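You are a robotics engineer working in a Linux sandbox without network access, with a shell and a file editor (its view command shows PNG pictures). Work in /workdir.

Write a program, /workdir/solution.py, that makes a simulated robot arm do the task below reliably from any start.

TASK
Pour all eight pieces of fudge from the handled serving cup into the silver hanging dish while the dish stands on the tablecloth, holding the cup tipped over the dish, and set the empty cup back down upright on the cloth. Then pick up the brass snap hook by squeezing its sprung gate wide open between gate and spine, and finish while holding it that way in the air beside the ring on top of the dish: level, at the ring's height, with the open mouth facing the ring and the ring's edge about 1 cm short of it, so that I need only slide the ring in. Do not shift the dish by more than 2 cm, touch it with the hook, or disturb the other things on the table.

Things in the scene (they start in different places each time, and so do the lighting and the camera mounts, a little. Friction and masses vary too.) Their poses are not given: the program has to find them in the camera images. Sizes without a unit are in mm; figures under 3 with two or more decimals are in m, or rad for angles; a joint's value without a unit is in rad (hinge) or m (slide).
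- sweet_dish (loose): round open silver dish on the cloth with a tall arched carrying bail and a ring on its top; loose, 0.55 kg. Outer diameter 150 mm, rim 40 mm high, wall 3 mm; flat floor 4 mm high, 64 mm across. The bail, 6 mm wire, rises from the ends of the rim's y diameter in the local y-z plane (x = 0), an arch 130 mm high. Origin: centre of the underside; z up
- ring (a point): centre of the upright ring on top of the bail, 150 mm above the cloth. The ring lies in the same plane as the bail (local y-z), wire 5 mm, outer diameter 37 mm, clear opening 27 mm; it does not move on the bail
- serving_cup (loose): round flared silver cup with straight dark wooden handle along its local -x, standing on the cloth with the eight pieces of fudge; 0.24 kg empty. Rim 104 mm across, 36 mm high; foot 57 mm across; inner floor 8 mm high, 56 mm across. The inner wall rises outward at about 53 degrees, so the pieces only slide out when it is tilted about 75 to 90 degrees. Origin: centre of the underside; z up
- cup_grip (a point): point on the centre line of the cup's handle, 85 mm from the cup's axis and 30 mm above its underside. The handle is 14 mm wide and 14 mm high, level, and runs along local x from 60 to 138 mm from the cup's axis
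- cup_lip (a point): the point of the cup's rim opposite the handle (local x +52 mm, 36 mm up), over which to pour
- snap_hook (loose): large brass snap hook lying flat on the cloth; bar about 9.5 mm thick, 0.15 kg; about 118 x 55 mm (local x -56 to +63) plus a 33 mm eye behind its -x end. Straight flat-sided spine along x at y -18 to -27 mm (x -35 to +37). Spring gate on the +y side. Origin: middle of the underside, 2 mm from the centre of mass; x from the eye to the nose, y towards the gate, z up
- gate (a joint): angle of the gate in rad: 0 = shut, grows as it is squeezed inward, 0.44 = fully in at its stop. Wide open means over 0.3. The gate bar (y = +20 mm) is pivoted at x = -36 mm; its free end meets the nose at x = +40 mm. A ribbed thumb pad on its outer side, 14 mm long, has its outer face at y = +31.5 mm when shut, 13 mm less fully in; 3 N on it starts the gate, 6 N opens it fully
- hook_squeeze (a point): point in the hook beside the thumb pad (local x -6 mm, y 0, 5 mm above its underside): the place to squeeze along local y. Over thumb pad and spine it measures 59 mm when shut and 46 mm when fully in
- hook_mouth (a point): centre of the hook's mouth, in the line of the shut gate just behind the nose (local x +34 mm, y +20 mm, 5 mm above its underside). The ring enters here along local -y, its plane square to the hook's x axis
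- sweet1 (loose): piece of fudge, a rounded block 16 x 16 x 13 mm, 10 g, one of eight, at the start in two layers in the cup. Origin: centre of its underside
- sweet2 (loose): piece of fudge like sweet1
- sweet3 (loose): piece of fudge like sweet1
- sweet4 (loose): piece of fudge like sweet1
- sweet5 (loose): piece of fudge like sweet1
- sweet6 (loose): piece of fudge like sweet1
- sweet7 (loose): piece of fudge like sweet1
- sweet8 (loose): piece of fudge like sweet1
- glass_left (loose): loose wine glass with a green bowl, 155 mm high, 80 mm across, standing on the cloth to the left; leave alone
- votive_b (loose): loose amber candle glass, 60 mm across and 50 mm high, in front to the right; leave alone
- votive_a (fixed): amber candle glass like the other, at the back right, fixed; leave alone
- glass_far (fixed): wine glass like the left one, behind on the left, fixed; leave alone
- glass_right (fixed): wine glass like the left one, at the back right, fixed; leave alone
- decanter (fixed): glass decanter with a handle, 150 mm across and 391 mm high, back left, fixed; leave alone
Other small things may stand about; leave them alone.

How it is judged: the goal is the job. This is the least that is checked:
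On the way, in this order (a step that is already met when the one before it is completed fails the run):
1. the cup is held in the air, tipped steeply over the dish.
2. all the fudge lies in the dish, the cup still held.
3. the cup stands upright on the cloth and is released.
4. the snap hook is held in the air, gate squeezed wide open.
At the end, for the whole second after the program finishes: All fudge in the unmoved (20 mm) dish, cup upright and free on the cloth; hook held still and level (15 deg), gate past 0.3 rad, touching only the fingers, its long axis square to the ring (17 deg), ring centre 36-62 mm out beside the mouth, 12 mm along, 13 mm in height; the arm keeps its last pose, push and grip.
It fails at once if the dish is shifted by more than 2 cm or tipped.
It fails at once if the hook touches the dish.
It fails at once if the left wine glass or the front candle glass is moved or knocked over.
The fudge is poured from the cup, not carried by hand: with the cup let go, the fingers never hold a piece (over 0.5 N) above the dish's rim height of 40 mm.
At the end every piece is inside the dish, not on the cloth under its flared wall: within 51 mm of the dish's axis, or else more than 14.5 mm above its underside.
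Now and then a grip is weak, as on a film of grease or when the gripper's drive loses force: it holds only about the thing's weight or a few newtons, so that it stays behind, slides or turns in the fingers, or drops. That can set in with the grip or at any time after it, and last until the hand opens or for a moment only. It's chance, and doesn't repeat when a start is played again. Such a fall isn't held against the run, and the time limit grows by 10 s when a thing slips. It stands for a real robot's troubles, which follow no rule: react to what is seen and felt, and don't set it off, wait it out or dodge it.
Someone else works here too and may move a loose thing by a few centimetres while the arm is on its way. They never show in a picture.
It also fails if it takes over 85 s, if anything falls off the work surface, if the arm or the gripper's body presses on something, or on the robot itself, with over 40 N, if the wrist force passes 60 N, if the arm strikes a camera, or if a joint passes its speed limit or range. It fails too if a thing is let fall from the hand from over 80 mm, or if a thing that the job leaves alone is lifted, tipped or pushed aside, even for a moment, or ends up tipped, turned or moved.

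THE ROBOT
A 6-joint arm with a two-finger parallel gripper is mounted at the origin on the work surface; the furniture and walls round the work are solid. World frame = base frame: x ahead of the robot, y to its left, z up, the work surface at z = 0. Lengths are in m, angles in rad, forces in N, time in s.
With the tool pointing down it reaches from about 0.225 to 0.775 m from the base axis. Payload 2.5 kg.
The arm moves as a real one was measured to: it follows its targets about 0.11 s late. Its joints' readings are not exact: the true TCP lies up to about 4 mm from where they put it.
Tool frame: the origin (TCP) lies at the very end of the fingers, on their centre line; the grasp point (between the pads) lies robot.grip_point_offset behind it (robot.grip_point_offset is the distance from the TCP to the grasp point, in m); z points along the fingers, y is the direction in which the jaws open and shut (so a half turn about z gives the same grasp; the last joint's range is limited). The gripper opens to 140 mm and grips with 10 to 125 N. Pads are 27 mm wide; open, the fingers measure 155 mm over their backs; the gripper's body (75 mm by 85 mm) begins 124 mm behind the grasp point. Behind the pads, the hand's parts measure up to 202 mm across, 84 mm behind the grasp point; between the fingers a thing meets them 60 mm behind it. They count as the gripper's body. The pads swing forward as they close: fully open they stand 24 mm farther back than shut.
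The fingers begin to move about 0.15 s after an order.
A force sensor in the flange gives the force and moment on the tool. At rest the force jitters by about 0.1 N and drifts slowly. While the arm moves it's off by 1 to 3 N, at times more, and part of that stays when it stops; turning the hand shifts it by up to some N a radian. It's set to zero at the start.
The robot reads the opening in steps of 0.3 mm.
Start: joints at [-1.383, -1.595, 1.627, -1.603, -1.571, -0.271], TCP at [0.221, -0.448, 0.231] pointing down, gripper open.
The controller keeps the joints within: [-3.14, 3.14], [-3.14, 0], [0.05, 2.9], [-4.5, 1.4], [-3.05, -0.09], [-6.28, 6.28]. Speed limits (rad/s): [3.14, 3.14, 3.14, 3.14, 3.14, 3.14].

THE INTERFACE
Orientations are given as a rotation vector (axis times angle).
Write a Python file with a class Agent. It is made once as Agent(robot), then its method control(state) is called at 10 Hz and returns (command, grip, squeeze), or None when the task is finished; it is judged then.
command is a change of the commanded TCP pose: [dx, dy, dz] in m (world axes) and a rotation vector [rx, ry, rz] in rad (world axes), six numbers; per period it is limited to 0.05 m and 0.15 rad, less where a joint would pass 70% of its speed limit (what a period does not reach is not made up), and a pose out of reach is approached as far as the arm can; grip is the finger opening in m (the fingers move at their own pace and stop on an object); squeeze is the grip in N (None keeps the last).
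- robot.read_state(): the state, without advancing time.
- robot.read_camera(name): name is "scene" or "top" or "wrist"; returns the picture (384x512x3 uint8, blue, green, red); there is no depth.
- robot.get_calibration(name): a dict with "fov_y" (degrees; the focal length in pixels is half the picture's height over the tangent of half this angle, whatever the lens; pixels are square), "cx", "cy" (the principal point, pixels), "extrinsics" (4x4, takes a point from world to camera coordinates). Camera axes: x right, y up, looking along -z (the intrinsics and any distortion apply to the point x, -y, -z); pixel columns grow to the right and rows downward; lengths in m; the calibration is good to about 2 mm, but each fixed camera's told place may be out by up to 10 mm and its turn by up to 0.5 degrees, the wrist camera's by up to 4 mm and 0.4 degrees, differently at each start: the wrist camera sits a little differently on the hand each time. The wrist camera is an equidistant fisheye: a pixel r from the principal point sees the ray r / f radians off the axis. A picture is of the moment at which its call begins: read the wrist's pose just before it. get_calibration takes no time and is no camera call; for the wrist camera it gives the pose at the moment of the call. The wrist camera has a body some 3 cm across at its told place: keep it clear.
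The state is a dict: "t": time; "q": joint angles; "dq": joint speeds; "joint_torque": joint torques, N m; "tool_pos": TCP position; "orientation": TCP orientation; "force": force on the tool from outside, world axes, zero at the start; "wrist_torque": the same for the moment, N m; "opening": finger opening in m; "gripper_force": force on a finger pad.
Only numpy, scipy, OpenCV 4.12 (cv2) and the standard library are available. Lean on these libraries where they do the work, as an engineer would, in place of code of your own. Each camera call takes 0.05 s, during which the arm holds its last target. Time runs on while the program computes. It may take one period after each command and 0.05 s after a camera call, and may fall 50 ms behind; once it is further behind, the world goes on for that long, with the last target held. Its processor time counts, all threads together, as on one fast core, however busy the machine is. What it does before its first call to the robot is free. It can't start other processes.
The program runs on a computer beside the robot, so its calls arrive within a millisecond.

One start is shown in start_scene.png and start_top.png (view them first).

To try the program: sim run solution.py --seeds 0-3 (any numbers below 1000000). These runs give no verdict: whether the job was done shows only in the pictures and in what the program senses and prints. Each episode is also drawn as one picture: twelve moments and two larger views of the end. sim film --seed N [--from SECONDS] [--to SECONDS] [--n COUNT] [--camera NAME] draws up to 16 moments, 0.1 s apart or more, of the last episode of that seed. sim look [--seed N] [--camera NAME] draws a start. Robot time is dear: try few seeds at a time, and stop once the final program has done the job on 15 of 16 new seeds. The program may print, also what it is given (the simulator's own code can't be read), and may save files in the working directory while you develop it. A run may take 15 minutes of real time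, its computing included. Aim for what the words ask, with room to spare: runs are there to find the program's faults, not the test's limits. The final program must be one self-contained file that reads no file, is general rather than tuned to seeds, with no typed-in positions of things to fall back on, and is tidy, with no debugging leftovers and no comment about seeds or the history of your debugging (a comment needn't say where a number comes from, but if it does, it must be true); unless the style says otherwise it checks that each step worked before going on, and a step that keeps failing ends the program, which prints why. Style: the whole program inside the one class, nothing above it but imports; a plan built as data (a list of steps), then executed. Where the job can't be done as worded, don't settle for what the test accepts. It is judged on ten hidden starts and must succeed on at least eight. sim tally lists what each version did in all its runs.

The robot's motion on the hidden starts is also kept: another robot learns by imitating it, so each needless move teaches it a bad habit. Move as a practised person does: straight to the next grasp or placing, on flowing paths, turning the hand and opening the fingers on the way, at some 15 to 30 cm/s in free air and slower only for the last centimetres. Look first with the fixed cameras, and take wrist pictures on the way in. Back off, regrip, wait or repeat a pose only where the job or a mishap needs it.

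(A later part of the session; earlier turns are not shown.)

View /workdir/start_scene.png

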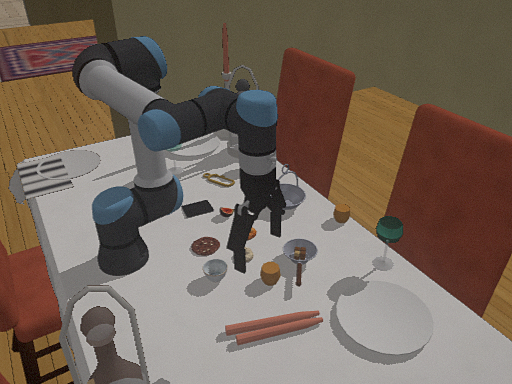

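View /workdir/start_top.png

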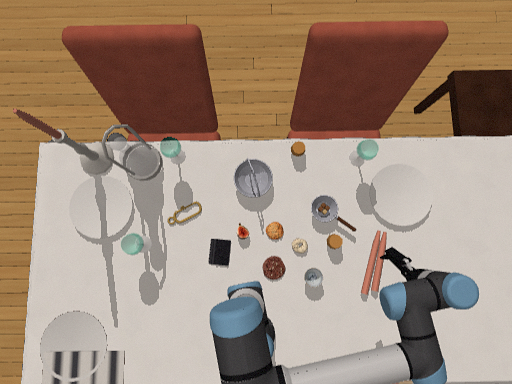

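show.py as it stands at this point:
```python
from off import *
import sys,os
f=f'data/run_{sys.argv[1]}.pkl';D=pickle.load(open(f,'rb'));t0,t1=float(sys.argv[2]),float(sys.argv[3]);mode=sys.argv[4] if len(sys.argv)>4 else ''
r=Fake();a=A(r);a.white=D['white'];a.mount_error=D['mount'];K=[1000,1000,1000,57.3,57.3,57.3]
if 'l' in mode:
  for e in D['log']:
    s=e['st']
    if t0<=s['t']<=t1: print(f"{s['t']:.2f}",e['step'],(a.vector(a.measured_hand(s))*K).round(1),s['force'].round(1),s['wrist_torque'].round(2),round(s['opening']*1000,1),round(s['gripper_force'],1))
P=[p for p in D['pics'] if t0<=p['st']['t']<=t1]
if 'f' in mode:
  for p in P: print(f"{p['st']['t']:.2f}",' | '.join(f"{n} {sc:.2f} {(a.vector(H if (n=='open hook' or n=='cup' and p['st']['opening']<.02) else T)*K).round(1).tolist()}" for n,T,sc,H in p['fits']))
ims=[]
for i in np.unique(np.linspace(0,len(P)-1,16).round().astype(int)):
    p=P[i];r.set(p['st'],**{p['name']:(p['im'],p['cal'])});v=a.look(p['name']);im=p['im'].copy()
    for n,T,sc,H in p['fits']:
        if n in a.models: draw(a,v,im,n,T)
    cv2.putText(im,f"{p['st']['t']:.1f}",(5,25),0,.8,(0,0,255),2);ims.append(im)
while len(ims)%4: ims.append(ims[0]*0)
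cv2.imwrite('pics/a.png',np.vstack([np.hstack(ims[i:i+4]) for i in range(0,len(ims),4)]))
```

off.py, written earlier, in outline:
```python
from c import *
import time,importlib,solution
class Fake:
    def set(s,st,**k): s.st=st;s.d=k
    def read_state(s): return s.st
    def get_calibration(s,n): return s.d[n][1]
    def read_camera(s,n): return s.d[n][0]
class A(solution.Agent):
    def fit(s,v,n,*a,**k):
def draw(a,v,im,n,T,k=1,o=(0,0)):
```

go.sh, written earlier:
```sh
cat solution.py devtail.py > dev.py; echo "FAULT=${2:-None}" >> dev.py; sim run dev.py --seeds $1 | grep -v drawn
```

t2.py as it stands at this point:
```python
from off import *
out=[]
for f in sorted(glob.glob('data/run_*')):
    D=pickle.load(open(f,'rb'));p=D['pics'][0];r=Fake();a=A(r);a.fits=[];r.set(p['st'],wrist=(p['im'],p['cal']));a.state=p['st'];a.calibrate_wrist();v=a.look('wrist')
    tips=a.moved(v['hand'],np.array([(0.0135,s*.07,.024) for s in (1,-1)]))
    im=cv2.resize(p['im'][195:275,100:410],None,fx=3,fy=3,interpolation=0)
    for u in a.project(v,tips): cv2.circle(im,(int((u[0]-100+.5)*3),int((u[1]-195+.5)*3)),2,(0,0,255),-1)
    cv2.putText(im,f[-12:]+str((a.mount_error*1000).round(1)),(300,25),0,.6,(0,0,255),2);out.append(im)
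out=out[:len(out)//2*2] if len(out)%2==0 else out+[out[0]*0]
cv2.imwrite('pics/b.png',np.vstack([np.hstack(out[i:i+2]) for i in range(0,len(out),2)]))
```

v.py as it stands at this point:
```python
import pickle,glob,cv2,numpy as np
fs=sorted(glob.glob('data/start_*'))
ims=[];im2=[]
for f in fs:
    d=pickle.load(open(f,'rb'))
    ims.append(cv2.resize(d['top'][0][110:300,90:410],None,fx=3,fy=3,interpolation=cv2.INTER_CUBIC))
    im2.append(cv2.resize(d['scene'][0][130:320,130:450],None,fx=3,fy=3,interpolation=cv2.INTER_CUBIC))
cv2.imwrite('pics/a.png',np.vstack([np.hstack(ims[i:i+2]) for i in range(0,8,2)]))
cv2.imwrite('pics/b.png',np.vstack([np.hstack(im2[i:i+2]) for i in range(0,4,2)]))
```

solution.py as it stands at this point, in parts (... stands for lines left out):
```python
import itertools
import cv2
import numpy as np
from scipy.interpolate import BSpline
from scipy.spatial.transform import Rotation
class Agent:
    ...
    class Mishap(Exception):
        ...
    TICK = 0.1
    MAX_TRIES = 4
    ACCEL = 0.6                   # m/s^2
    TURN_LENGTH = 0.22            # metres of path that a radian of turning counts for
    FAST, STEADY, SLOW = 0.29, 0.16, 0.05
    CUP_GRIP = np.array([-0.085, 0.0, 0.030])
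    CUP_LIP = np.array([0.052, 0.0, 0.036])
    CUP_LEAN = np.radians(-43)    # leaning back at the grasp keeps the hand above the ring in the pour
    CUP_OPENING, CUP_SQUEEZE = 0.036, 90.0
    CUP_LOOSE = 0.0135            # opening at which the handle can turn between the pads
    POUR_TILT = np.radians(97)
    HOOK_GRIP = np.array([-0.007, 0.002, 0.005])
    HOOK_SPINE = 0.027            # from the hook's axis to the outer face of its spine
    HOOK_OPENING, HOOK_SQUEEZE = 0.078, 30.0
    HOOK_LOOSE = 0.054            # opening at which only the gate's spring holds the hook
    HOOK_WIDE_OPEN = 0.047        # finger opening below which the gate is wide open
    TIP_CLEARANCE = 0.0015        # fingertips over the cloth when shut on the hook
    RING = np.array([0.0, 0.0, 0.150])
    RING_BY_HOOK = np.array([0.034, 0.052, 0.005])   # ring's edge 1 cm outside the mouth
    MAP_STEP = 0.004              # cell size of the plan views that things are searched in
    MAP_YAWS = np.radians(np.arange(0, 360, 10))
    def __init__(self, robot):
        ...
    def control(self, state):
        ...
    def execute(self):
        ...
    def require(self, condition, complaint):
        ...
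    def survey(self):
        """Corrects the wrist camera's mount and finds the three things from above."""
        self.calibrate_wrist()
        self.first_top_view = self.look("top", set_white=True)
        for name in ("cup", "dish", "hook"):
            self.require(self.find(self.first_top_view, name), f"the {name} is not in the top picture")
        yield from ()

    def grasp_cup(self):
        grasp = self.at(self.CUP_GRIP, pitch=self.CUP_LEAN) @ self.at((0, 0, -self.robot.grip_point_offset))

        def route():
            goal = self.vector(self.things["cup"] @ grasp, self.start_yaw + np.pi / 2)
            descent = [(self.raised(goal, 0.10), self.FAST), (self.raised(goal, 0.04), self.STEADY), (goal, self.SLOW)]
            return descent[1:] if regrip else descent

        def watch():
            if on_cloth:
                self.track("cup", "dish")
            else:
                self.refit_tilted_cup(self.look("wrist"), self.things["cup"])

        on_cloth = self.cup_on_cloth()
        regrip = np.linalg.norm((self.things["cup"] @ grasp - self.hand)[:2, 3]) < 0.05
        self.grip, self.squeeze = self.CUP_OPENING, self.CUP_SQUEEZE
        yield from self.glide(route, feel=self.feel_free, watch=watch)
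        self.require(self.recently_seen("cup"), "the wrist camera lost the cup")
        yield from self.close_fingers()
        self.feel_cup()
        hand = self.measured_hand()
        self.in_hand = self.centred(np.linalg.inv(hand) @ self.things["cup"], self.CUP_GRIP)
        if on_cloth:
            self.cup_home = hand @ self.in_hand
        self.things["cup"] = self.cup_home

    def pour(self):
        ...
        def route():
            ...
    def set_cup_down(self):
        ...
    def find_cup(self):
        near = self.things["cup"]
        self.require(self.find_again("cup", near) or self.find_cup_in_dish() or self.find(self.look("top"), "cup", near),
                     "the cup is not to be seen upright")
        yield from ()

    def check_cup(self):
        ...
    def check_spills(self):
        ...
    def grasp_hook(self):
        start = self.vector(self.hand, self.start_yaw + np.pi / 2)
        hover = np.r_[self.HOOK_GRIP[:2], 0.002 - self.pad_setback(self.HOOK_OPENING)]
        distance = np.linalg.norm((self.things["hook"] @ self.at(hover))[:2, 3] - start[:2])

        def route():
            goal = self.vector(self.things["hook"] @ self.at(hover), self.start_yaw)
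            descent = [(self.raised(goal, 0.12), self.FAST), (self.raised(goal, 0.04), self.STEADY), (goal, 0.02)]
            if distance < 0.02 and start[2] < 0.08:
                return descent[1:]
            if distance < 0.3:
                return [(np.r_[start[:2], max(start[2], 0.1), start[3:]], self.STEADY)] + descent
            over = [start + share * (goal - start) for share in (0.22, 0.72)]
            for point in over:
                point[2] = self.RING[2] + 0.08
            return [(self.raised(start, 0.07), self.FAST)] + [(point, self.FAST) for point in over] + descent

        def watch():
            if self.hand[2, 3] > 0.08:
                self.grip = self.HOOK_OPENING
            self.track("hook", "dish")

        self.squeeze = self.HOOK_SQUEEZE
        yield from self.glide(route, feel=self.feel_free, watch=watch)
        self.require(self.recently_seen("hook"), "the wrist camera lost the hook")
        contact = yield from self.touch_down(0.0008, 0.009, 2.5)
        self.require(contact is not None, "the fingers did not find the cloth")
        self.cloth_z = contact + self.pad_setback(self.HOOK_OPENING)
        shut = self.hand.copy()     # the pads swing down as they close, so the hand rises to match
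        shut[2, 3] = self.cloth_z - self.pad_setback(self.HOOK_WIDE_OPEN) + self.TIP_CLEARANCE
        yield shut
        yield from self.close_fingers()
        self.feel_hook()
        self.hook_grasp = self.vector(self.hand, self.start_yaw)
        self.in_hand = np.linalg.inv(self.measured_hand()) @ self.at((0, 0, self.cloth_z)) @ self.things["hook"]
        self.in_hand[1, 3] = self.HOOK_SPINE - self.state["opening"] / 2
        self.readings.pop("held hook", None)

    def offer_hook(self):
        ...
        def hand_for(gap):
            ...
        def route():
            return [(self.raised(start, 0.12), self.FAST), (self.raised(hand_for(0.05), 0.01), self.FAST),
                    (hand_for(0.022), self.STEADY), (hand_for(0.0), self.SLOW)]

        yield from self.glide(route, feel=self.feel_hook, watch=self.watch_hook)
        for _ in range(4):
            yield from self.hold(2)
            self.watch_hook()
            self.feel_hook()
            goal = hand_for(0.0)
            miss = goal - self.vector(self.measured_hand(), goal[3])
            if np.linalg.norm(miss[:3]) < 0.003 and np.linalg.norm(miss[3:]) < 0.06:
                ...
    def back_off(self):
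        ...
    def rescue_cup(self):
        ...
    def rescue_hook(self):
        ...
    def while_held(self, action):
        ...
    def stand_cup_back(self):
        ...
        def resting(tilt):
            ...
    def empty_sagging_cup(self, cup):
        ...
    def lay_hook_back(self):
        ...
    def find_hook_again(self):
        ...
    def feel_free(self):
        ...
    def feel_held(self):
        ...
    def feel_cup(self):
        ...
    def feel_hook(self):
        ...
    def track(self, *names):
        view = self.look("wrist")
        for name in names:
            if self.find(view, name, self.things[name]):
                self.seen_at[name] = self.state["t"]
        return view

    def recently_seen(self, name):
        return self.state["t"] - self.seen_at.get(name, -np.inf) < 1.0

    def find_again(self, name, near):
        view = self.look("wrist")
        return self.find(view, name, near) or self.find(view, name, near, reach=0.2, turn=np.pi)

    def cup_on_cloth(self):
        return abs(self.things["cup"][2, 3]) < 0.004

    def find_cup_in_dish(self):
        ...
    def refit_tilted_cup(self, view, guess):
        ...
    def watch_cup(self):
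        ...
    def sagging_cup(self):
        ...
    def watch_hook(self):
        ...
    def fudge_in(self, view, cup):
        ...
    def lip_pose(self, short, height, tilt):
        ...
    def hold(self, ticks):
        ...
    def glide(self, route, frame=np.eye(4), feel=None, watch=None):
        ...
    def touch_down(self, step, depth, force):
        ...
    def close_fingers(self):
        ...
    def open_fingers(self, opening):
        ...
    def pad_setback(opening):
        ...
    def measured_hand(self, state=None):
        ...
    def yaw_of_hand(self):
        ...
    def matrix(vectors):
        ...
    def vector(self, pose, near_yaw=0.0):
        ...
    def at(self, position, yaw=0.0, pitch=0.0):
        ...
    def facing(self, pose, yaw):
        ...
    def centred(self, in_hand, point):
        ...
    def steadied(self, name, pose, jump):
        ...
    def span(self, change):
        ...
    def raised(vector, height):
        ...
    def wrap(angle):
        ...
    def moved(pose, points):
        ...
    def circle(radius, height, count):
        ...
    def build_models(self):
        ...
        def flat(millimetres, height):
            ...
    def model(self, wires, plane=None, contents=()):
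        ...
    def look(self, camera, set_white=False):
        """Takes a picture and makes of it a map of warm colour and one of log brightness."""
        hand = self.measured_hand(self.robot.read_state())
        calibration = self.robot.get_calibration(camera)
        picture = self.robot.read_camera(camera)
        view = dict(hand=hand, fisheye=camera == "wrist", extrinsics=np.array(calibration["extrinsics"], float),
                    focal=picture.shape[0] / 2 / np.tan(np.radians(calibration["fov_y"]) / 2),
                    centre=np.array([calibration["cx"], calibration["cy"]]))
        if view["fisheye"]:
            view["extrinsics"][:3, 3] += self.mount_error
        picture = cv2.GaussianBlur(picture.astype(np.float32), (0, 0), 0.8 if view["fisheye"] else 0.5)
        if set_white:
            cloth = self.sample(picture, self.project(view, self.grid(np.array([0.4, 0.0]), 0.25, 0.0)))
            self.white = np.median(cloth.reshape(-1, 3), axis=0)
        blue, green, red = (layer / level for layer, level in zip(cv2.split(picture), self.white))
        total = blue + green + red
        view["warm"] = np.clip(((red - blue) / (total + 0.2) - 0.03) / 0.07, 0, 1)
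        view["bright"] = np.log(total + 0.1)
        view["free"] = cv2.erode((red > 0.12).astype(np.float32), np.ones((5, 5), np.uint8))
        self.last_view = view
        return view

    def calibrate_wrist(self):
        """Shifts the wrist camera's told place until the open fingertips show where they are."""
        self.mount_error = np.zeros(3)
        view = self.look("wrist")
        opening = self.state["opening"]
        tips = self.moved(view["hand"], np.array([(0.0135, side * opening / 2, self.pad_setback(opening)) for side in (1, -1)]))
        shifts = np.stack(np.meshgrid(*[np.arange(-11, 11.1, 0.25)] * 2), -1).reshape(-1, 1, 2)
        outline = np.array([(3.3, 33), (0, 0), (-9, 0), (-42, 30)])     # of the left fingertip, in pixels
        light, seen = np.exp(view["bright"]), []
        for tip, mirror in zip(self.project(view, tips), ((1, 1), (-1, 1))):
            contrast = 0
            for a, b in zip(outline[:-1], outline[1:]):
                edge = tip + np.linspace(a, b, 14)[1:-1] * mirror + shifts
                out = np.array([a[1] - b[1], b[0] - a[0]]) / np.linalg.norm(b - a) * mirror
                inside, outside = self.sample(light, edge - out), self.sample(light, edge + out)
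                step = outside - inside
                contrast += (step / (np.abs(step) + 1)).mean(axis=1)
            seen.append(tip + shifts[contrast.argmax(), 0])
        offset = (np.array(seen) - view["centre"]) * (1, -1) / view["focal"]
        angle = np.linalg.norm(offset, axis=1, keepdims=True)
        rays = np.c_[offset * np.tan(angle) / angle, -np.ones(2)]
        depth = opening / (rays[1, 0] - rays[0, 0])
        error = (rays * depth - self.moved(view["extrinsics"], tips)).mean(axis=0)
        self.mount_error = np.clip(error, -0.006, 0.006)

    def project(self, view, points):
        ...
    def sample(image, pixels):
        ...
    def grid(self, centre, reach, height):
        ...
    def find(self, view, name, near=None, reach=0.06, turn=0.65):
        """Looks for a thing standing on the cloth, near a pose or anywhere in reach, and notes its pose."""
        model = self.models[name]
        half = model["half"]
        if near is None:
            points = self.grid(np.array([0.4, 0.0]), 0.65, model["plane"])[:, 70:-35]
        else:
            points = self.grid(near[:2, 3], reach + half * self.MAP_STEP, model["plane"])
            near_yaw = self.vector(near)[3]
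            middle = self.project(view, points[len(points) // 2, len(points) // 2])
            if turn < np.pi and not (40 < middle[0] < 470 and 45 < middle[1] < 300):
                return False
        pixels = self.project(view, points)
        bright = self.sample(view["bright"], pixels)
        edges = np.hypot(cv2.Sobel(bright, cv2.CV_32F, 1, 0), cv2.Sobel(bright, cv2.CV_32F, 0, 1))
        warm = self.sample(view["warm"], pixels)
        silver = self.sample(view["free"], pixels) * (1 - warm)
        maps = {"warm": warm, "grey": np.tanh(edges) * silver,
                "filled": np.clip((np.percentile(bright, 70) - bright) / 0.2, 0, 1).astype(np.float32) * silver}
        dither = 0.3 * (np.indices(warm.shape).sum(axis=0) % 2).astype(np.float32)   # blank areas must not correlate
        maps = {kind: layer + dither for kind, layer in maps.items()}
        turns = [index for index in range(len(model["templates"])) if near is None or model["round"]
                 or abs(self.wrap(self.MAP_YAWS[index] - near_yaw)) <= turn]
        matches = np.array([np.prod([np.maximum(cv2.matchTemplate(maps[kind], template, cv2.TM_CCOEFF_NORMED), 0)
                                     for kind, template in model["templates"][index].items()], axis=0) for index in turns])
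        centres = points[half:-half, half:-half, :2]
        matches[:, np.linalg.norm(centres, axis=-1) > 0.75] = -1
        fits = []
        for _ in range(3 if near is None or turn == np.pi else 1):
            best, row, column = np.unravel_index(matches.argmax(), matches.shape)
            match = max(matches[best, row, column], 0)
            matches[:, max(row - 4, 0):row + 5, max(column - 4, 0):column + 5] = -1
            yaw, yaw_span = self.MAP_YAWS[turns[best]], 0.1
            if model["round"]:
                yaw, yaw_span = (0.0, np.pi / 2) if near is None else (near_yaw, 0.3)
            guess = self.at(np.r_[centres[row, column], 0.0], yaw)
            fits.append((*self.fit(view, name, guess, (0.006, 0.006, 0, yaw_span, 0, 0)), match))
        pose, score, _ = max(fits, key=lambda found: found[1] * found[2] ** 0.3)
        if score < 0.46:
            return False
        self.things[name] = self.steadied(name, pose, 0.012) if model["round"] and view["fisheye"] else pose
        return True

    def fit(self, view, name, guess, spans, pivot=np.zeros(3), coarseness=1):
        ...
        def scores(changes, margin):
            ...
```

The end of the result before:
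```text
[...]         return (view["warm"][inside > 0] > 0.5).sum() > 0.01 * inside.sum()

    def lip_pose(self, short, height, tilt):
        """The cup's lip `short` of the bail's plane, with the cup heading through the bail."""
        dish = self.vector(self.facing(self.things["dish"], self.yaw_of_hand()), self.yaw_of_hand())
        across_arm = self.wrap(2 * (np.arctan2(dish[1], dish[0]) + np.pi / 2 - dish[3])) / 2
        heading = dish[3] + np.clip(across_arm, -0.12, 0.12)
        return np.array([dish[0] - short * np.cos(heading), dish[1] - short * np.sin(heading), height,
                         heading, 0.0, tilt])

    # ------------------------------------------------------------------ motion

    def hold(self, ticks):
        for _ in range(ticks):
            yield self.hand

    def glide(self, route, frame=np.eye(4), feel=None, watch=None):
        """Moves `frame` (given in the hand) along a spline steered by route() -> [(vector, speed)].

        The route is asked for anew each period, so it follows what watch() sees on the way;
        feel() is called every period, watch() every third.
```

```bash
cd /workdir; sed -i "s/for f in sorted(glob.glob('data\/run_\*')):/for f in sorted(glob.glob('data\/run_*'))[:8]:/" t2.py; python3 t2.py; python3 show.py 67955129 8 36 > /dev/null
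```

View /workdir/pics/a.png

View /workdir/pics/b.png

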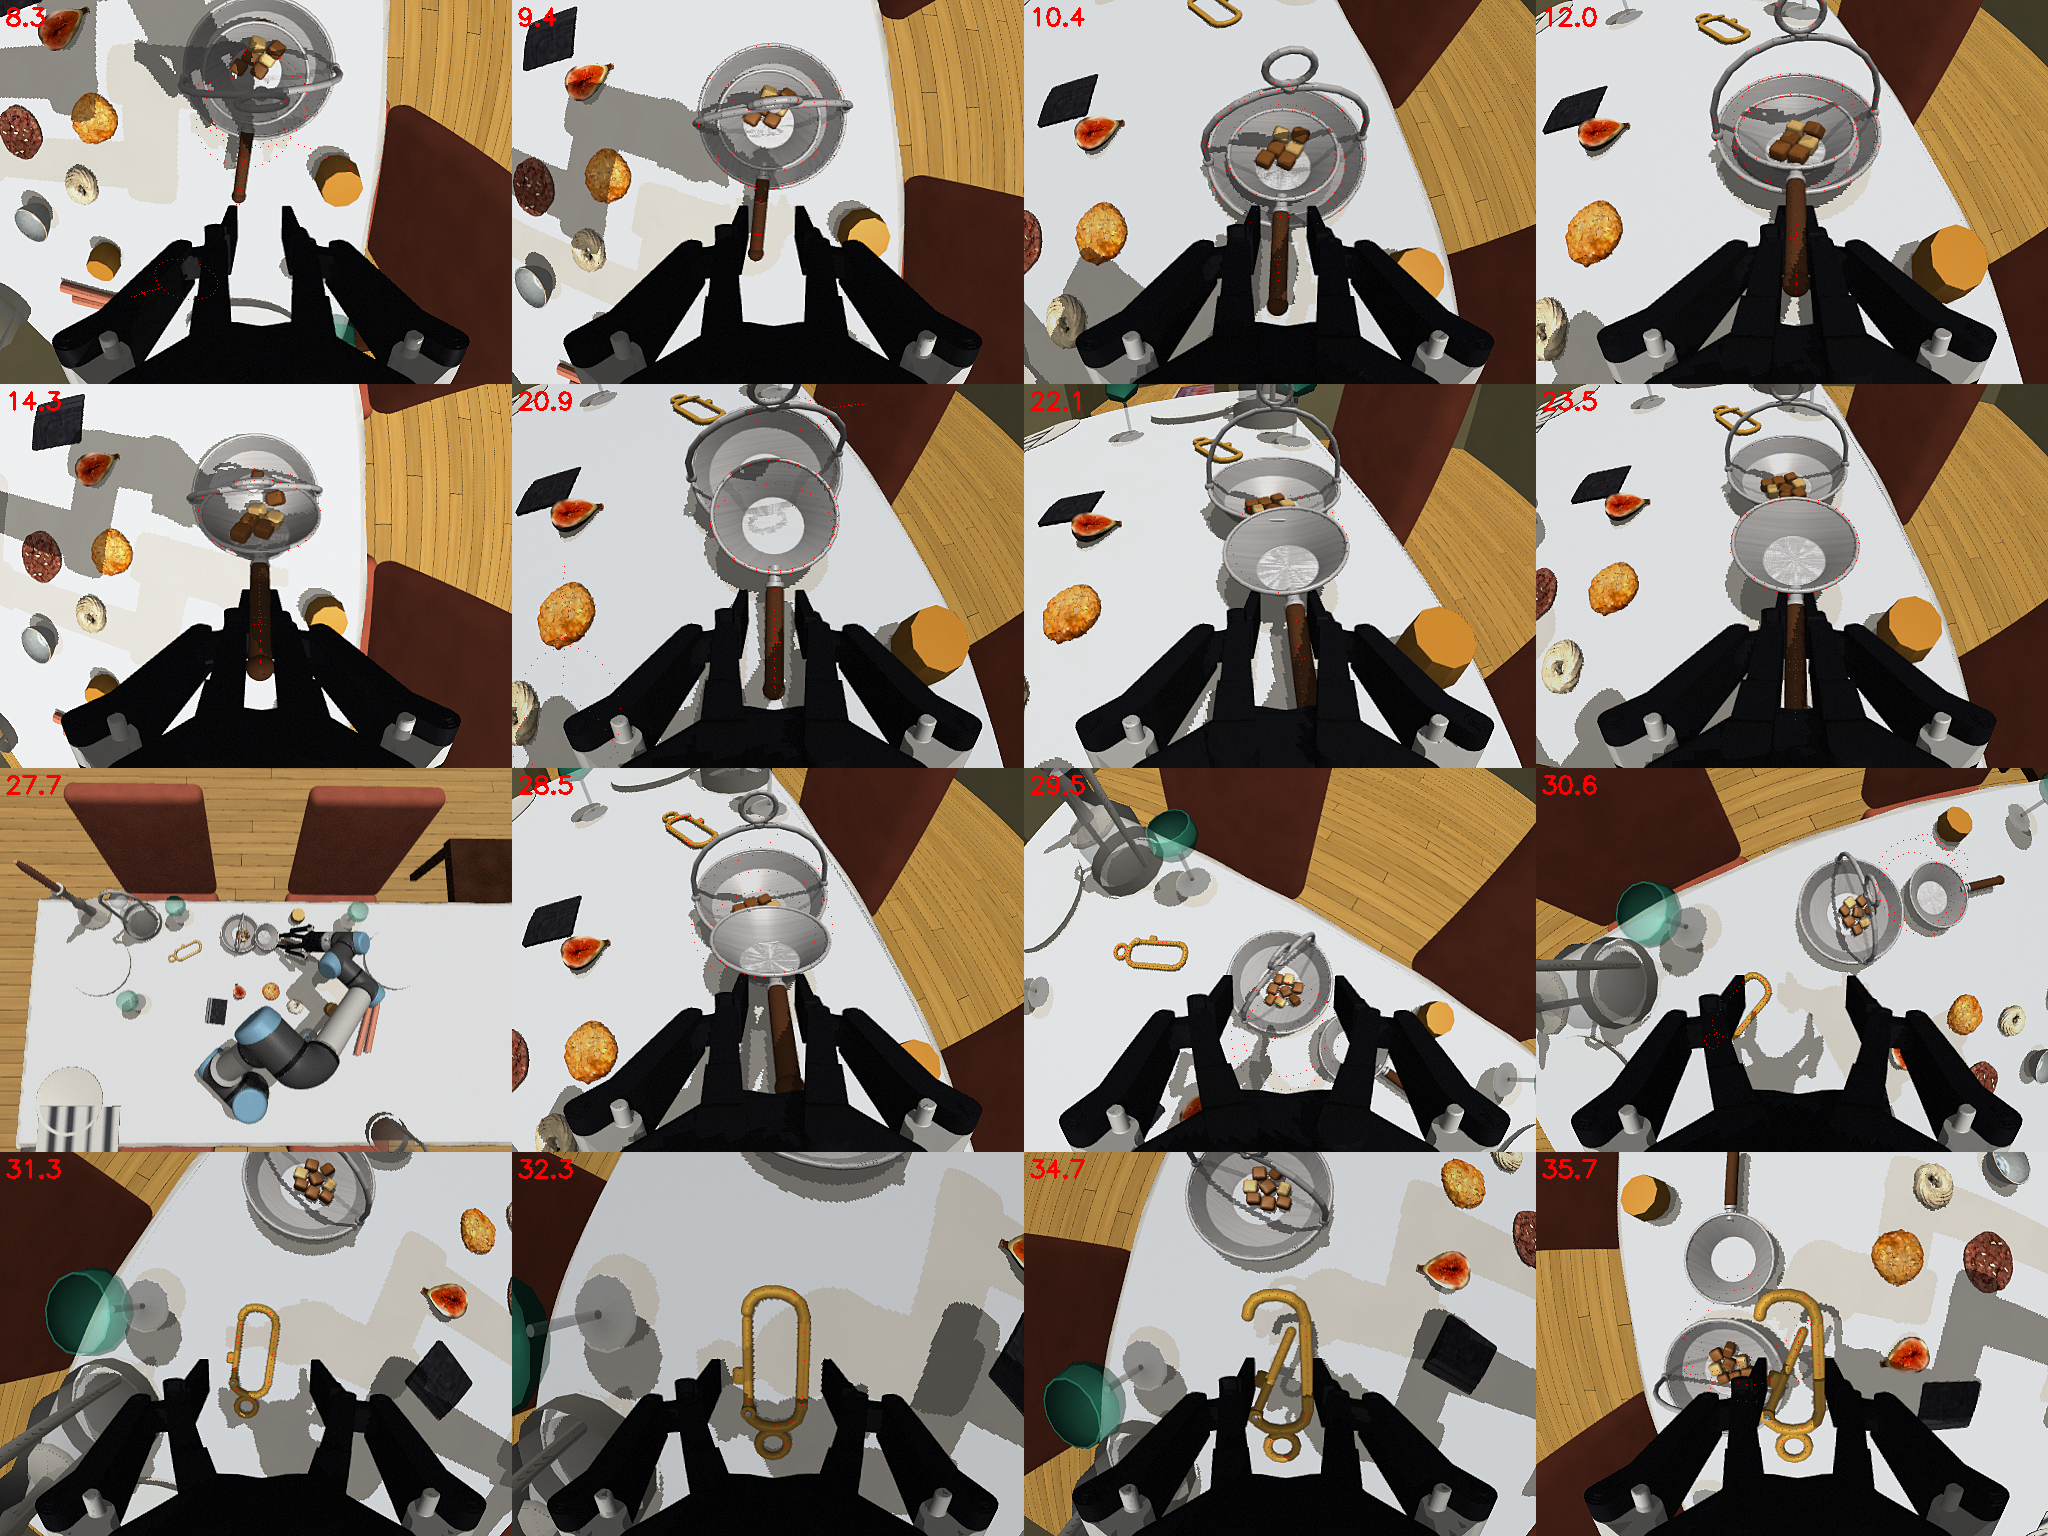

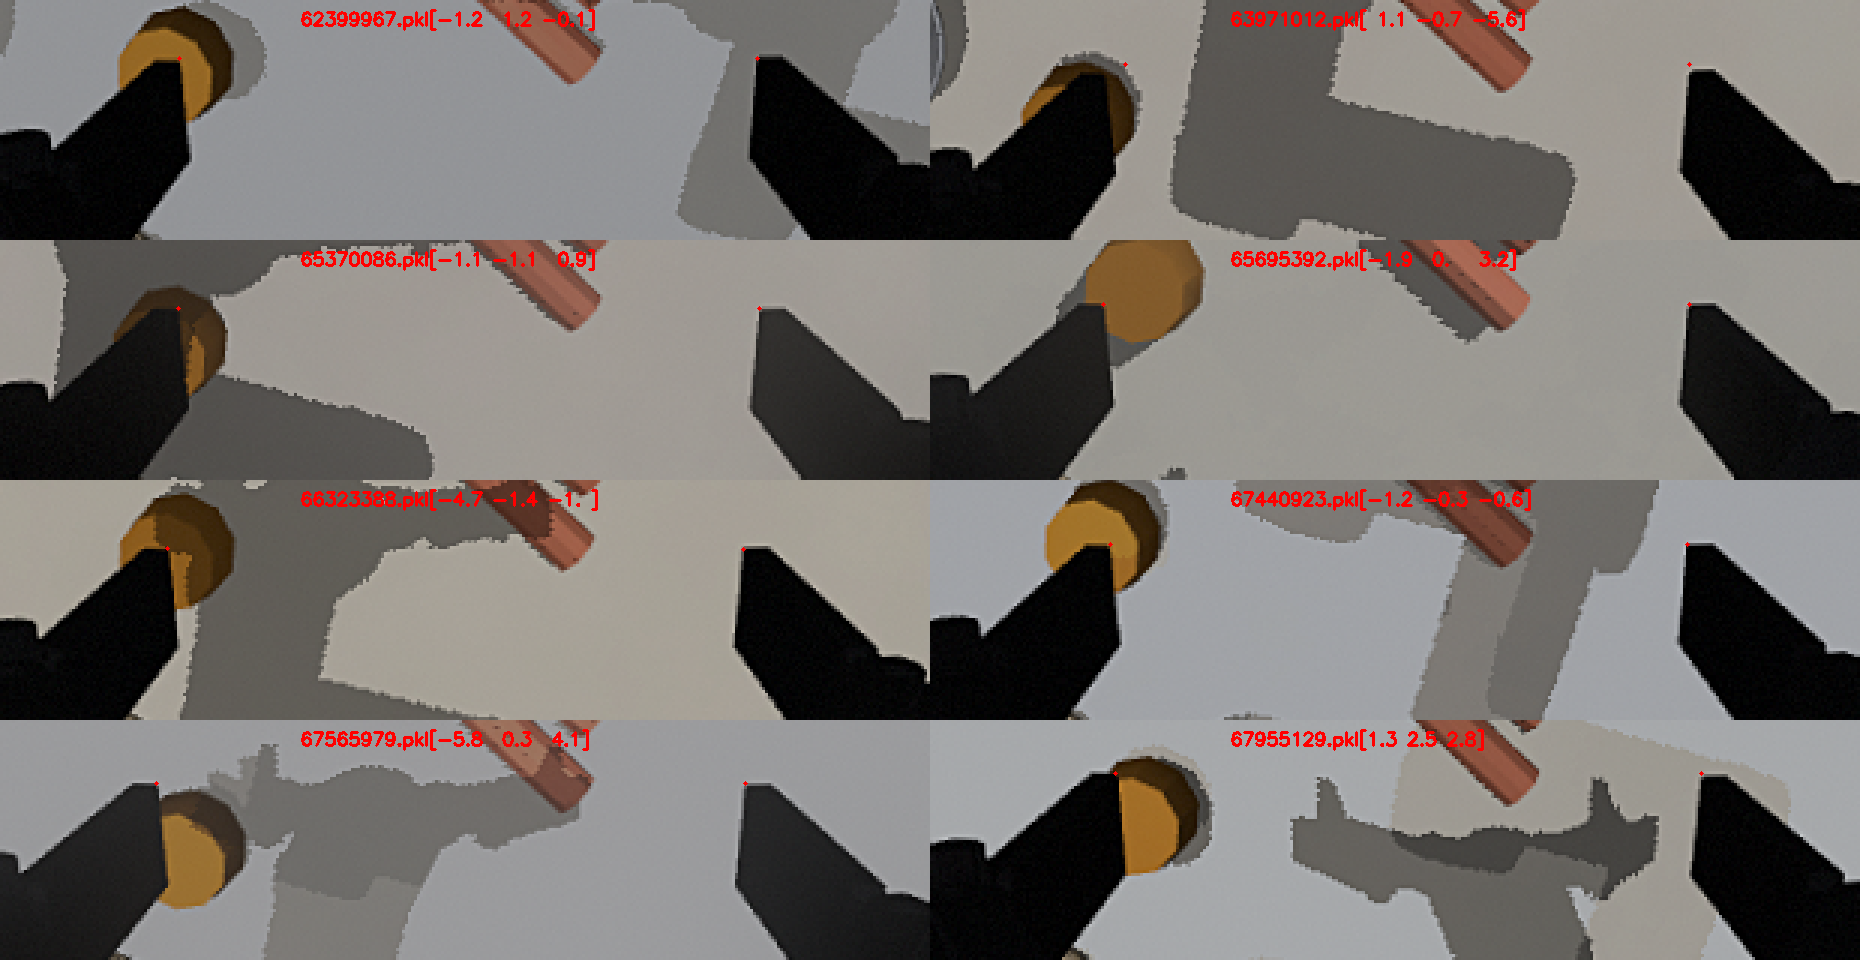

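```bash
cd /workdir; python3 - <<'E'
s=open('solution.py').read()
def rep(a,b):
    global s
    assert a in s,a
    s=s.replace(a,b)
def block(a,b,new):
    global s
    i=s.index(a);j=s.index(b,i);s=s[:i]+new+s[j:]
rep("contrast += (step / (np.abs(step) + 1)).mean(axis=1)","contrast += (step / (np.abs(step) + 0.3) - 0.3 * inside).mean(axis=1)")
rep('''        return abs(self.things["cup"][2, 3]) < 0.004''','''        return np.linalg.norm((self.things["cup"] - self.things["dish"])[:2, 3]) > 0.11''')
block('''        self.require(self.find_again("cup", near) or''','''        yield from ()''','''        found = (self.find_again("cup", near) and self.cup_on_cloth() or self.find_cup_in_dish()
                 or self.find(self.look("top"), "cup", near) and self.cup_on_cloth())
        self.require(found, "the cup is not to be seen upright")
''')
rep('''        self.in_hand = self.centred(np.linalg.inv(hand) @ self.things["cup"], self.CUP_GRIP)
''','''        if not on_cloth:
            self.refit_tilted_cup(self.look("wrist"), self.things["cup"])
        self.in_hand = self.centred(np.linalg.inv(hand) @ self.things["cup"], self.CUP_GRIP)
''')
rep('''            self.feel_hook()
            goal = hand_for(0.0)
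''','''            self.feel_hook()
            self.require(self.recently_seen("dish", 2.0) or self.find_again("dish", self.things["dish"]),
                         "the dish is not to be seen")
            goal = hand_for(0.0)
''')
rep('''    def recently_seen(self, name):
        return self.state["t"] - self.seen_at.get(name, -np.inf) < 1.0''','''    def recently_seen(self, name, within=1.0):
        return self.state["t"] - self.seen_at.get(name, -np.inf) < within''')
rep('''            if self.find(view, name, self.things[name]):
                self.seen_at[name] = self.state["t"]
''','''            near = self.things[name]
            self.find(view, name, near)
''')
rep('''            near = self.things[name]
            self.find(view, name, near)
''','''            self.find(view, name, self.things[name])
''')
rep('''        self.things[name] = self.steadied(name, pose, 0.012) if model["round"] and view["fisheye"] else pose
''','''        if view["fisheye"]:
            self.seen_at[name] = self.state["t"]
            pose = self.steadied(name, pose, 0.012) if model["round"] else pose
        self.things[name] = pose
''')
open('solution.py','w').write(s)
E
cat > t8.py <<'E'
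from off import *
out=[]
for f in sorted(glob.glob('data/run_*')+glob.glob('data/start_*')):
    D=pickle.load(open(f,'rb'));p=D['pics'][0] if 'pics' in D else dict(st=D['state'],im=D['wrist'][0],cal=D['wrist'][1])
    r=Fake();a=A(r);a.fits=[];r.set(p['st'],wrist=(p['im'],p['cal']));a.state=p['st'];a.calibrate_wrist();v=a.look('wrist')
    tips=a.project(v,a.moved(v['hand'],np.array([(0.0135,s*.07,.024) for s in (1,-1)])));row=[]
    for u,x0 in zip(tips,(138,333)):
        im=cv2.resize(p['im'][200:235,x0:x0+38],None,fx=4,fy=4,interpolation=0);cv2.circle(im,(int((u[0]-x0+.5)*4),int((u[1]-200+.5)*4)),2,(0,0,255),-1);row.append(im)
    out.append(np.hstack(row));print((a.mount_error*1000).round(1),end='')
    if 'pics' in D:
        ts=[p['st']['t'] for p in D['pics'] if any(x[0]=='dish' and x[2]>.46 for x in p['fits'])];print(round(D['log'][-1]['st']['t']-ts[-1],1),end=' ')
while len(out)%6: out.append(out[0]*0)
cv2.imwrite('pics/b.png',np.vstack([np.hstack(out[i:i+6]) for i in range(0,len(out),6)]))
E
python3 t8.py; echo; sh go.sh 31 "('pour',2.9,0.3,(0.02,10))"; ls -t pics | head -1
```

View /workdir/pics/b.png

```text
[-1.1  0.7  0.8]0.0 [-1.3 -2.4  2.7]0.0 [-1.  -1.6  1.8]0.0 [-1.8 -0.2  3.4]0.0 [-4.5 -1.8 -0.4]0.0 [-1.2 -1.   0.6]0.0 [-5.6 -0.2  4.7]0.0 [1.4 1.8 3.7]24.2 [-5.   3.5  2.5]0.0 [-1.7  0.4  3.1]0.8 [-2.2 -2.1  0.7]0.0 [-2.3 -2.6  3. ]1.8 [-2.2  2.6 -0.7]0.0 [-0.3 -2.9 -0.1]0.0 [-4.6 -1.6  2.1]0.0 [-1.3 -2.2  2.7]0.0 [-2.3  1.6  5.6]0.0 [-2.1 -1.7 -0.2]0.0 [-1.3 -1.9  4.9]0.0 [-1.4  1.   4. ]0.0 [-3.3  2.3  1.7]0.0 [1.6 0.7 3.1]0.0 [-2.7 -1.8  1.8]0.0 [0.9 0.6 1.1]0.0 [-0.  -1.6  1.2]0.0 [-2.3  0.5  5.1]1.8 [-1.9 -0.5  4.3]0.0 [ 0.4 -0.2  3.7]0.0 [-2.9 -3.6  1.9]0.0 [-0.7 -1.   4.9][-2.7 -0.6  2.9][-4.7 -1.7  1.9][-1.9 -0.5  4.3][-1.  -2.5  2.4][-0.8  3.2  2.2][-1.1 -2.8  0.4][-1.9  1.5 -0.4]
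seed 31: ran (29.88 s, 0.43 s of it while the program computed)
  peaks (forces smoothed over 0.04 s; joint_speed as a share of its limit): {'wrist_N': 13.73, 'joint_speed': 0.53}; upsets: ['snap_hook was moved 18 mm at 23.0 s']
  printed:
    7.3 s, pour: the handle is not between the fingers
    7.5 s: it has left the fingers
    7.8 s, check cup: the cup has fallen into the dish
    Done after 28.5 s.
    log 67955129 mount [1.4 1.8 3.7] cloth -2.7 cpu [0.079 0.284 0.611]
1 run
film_50_31.png
```

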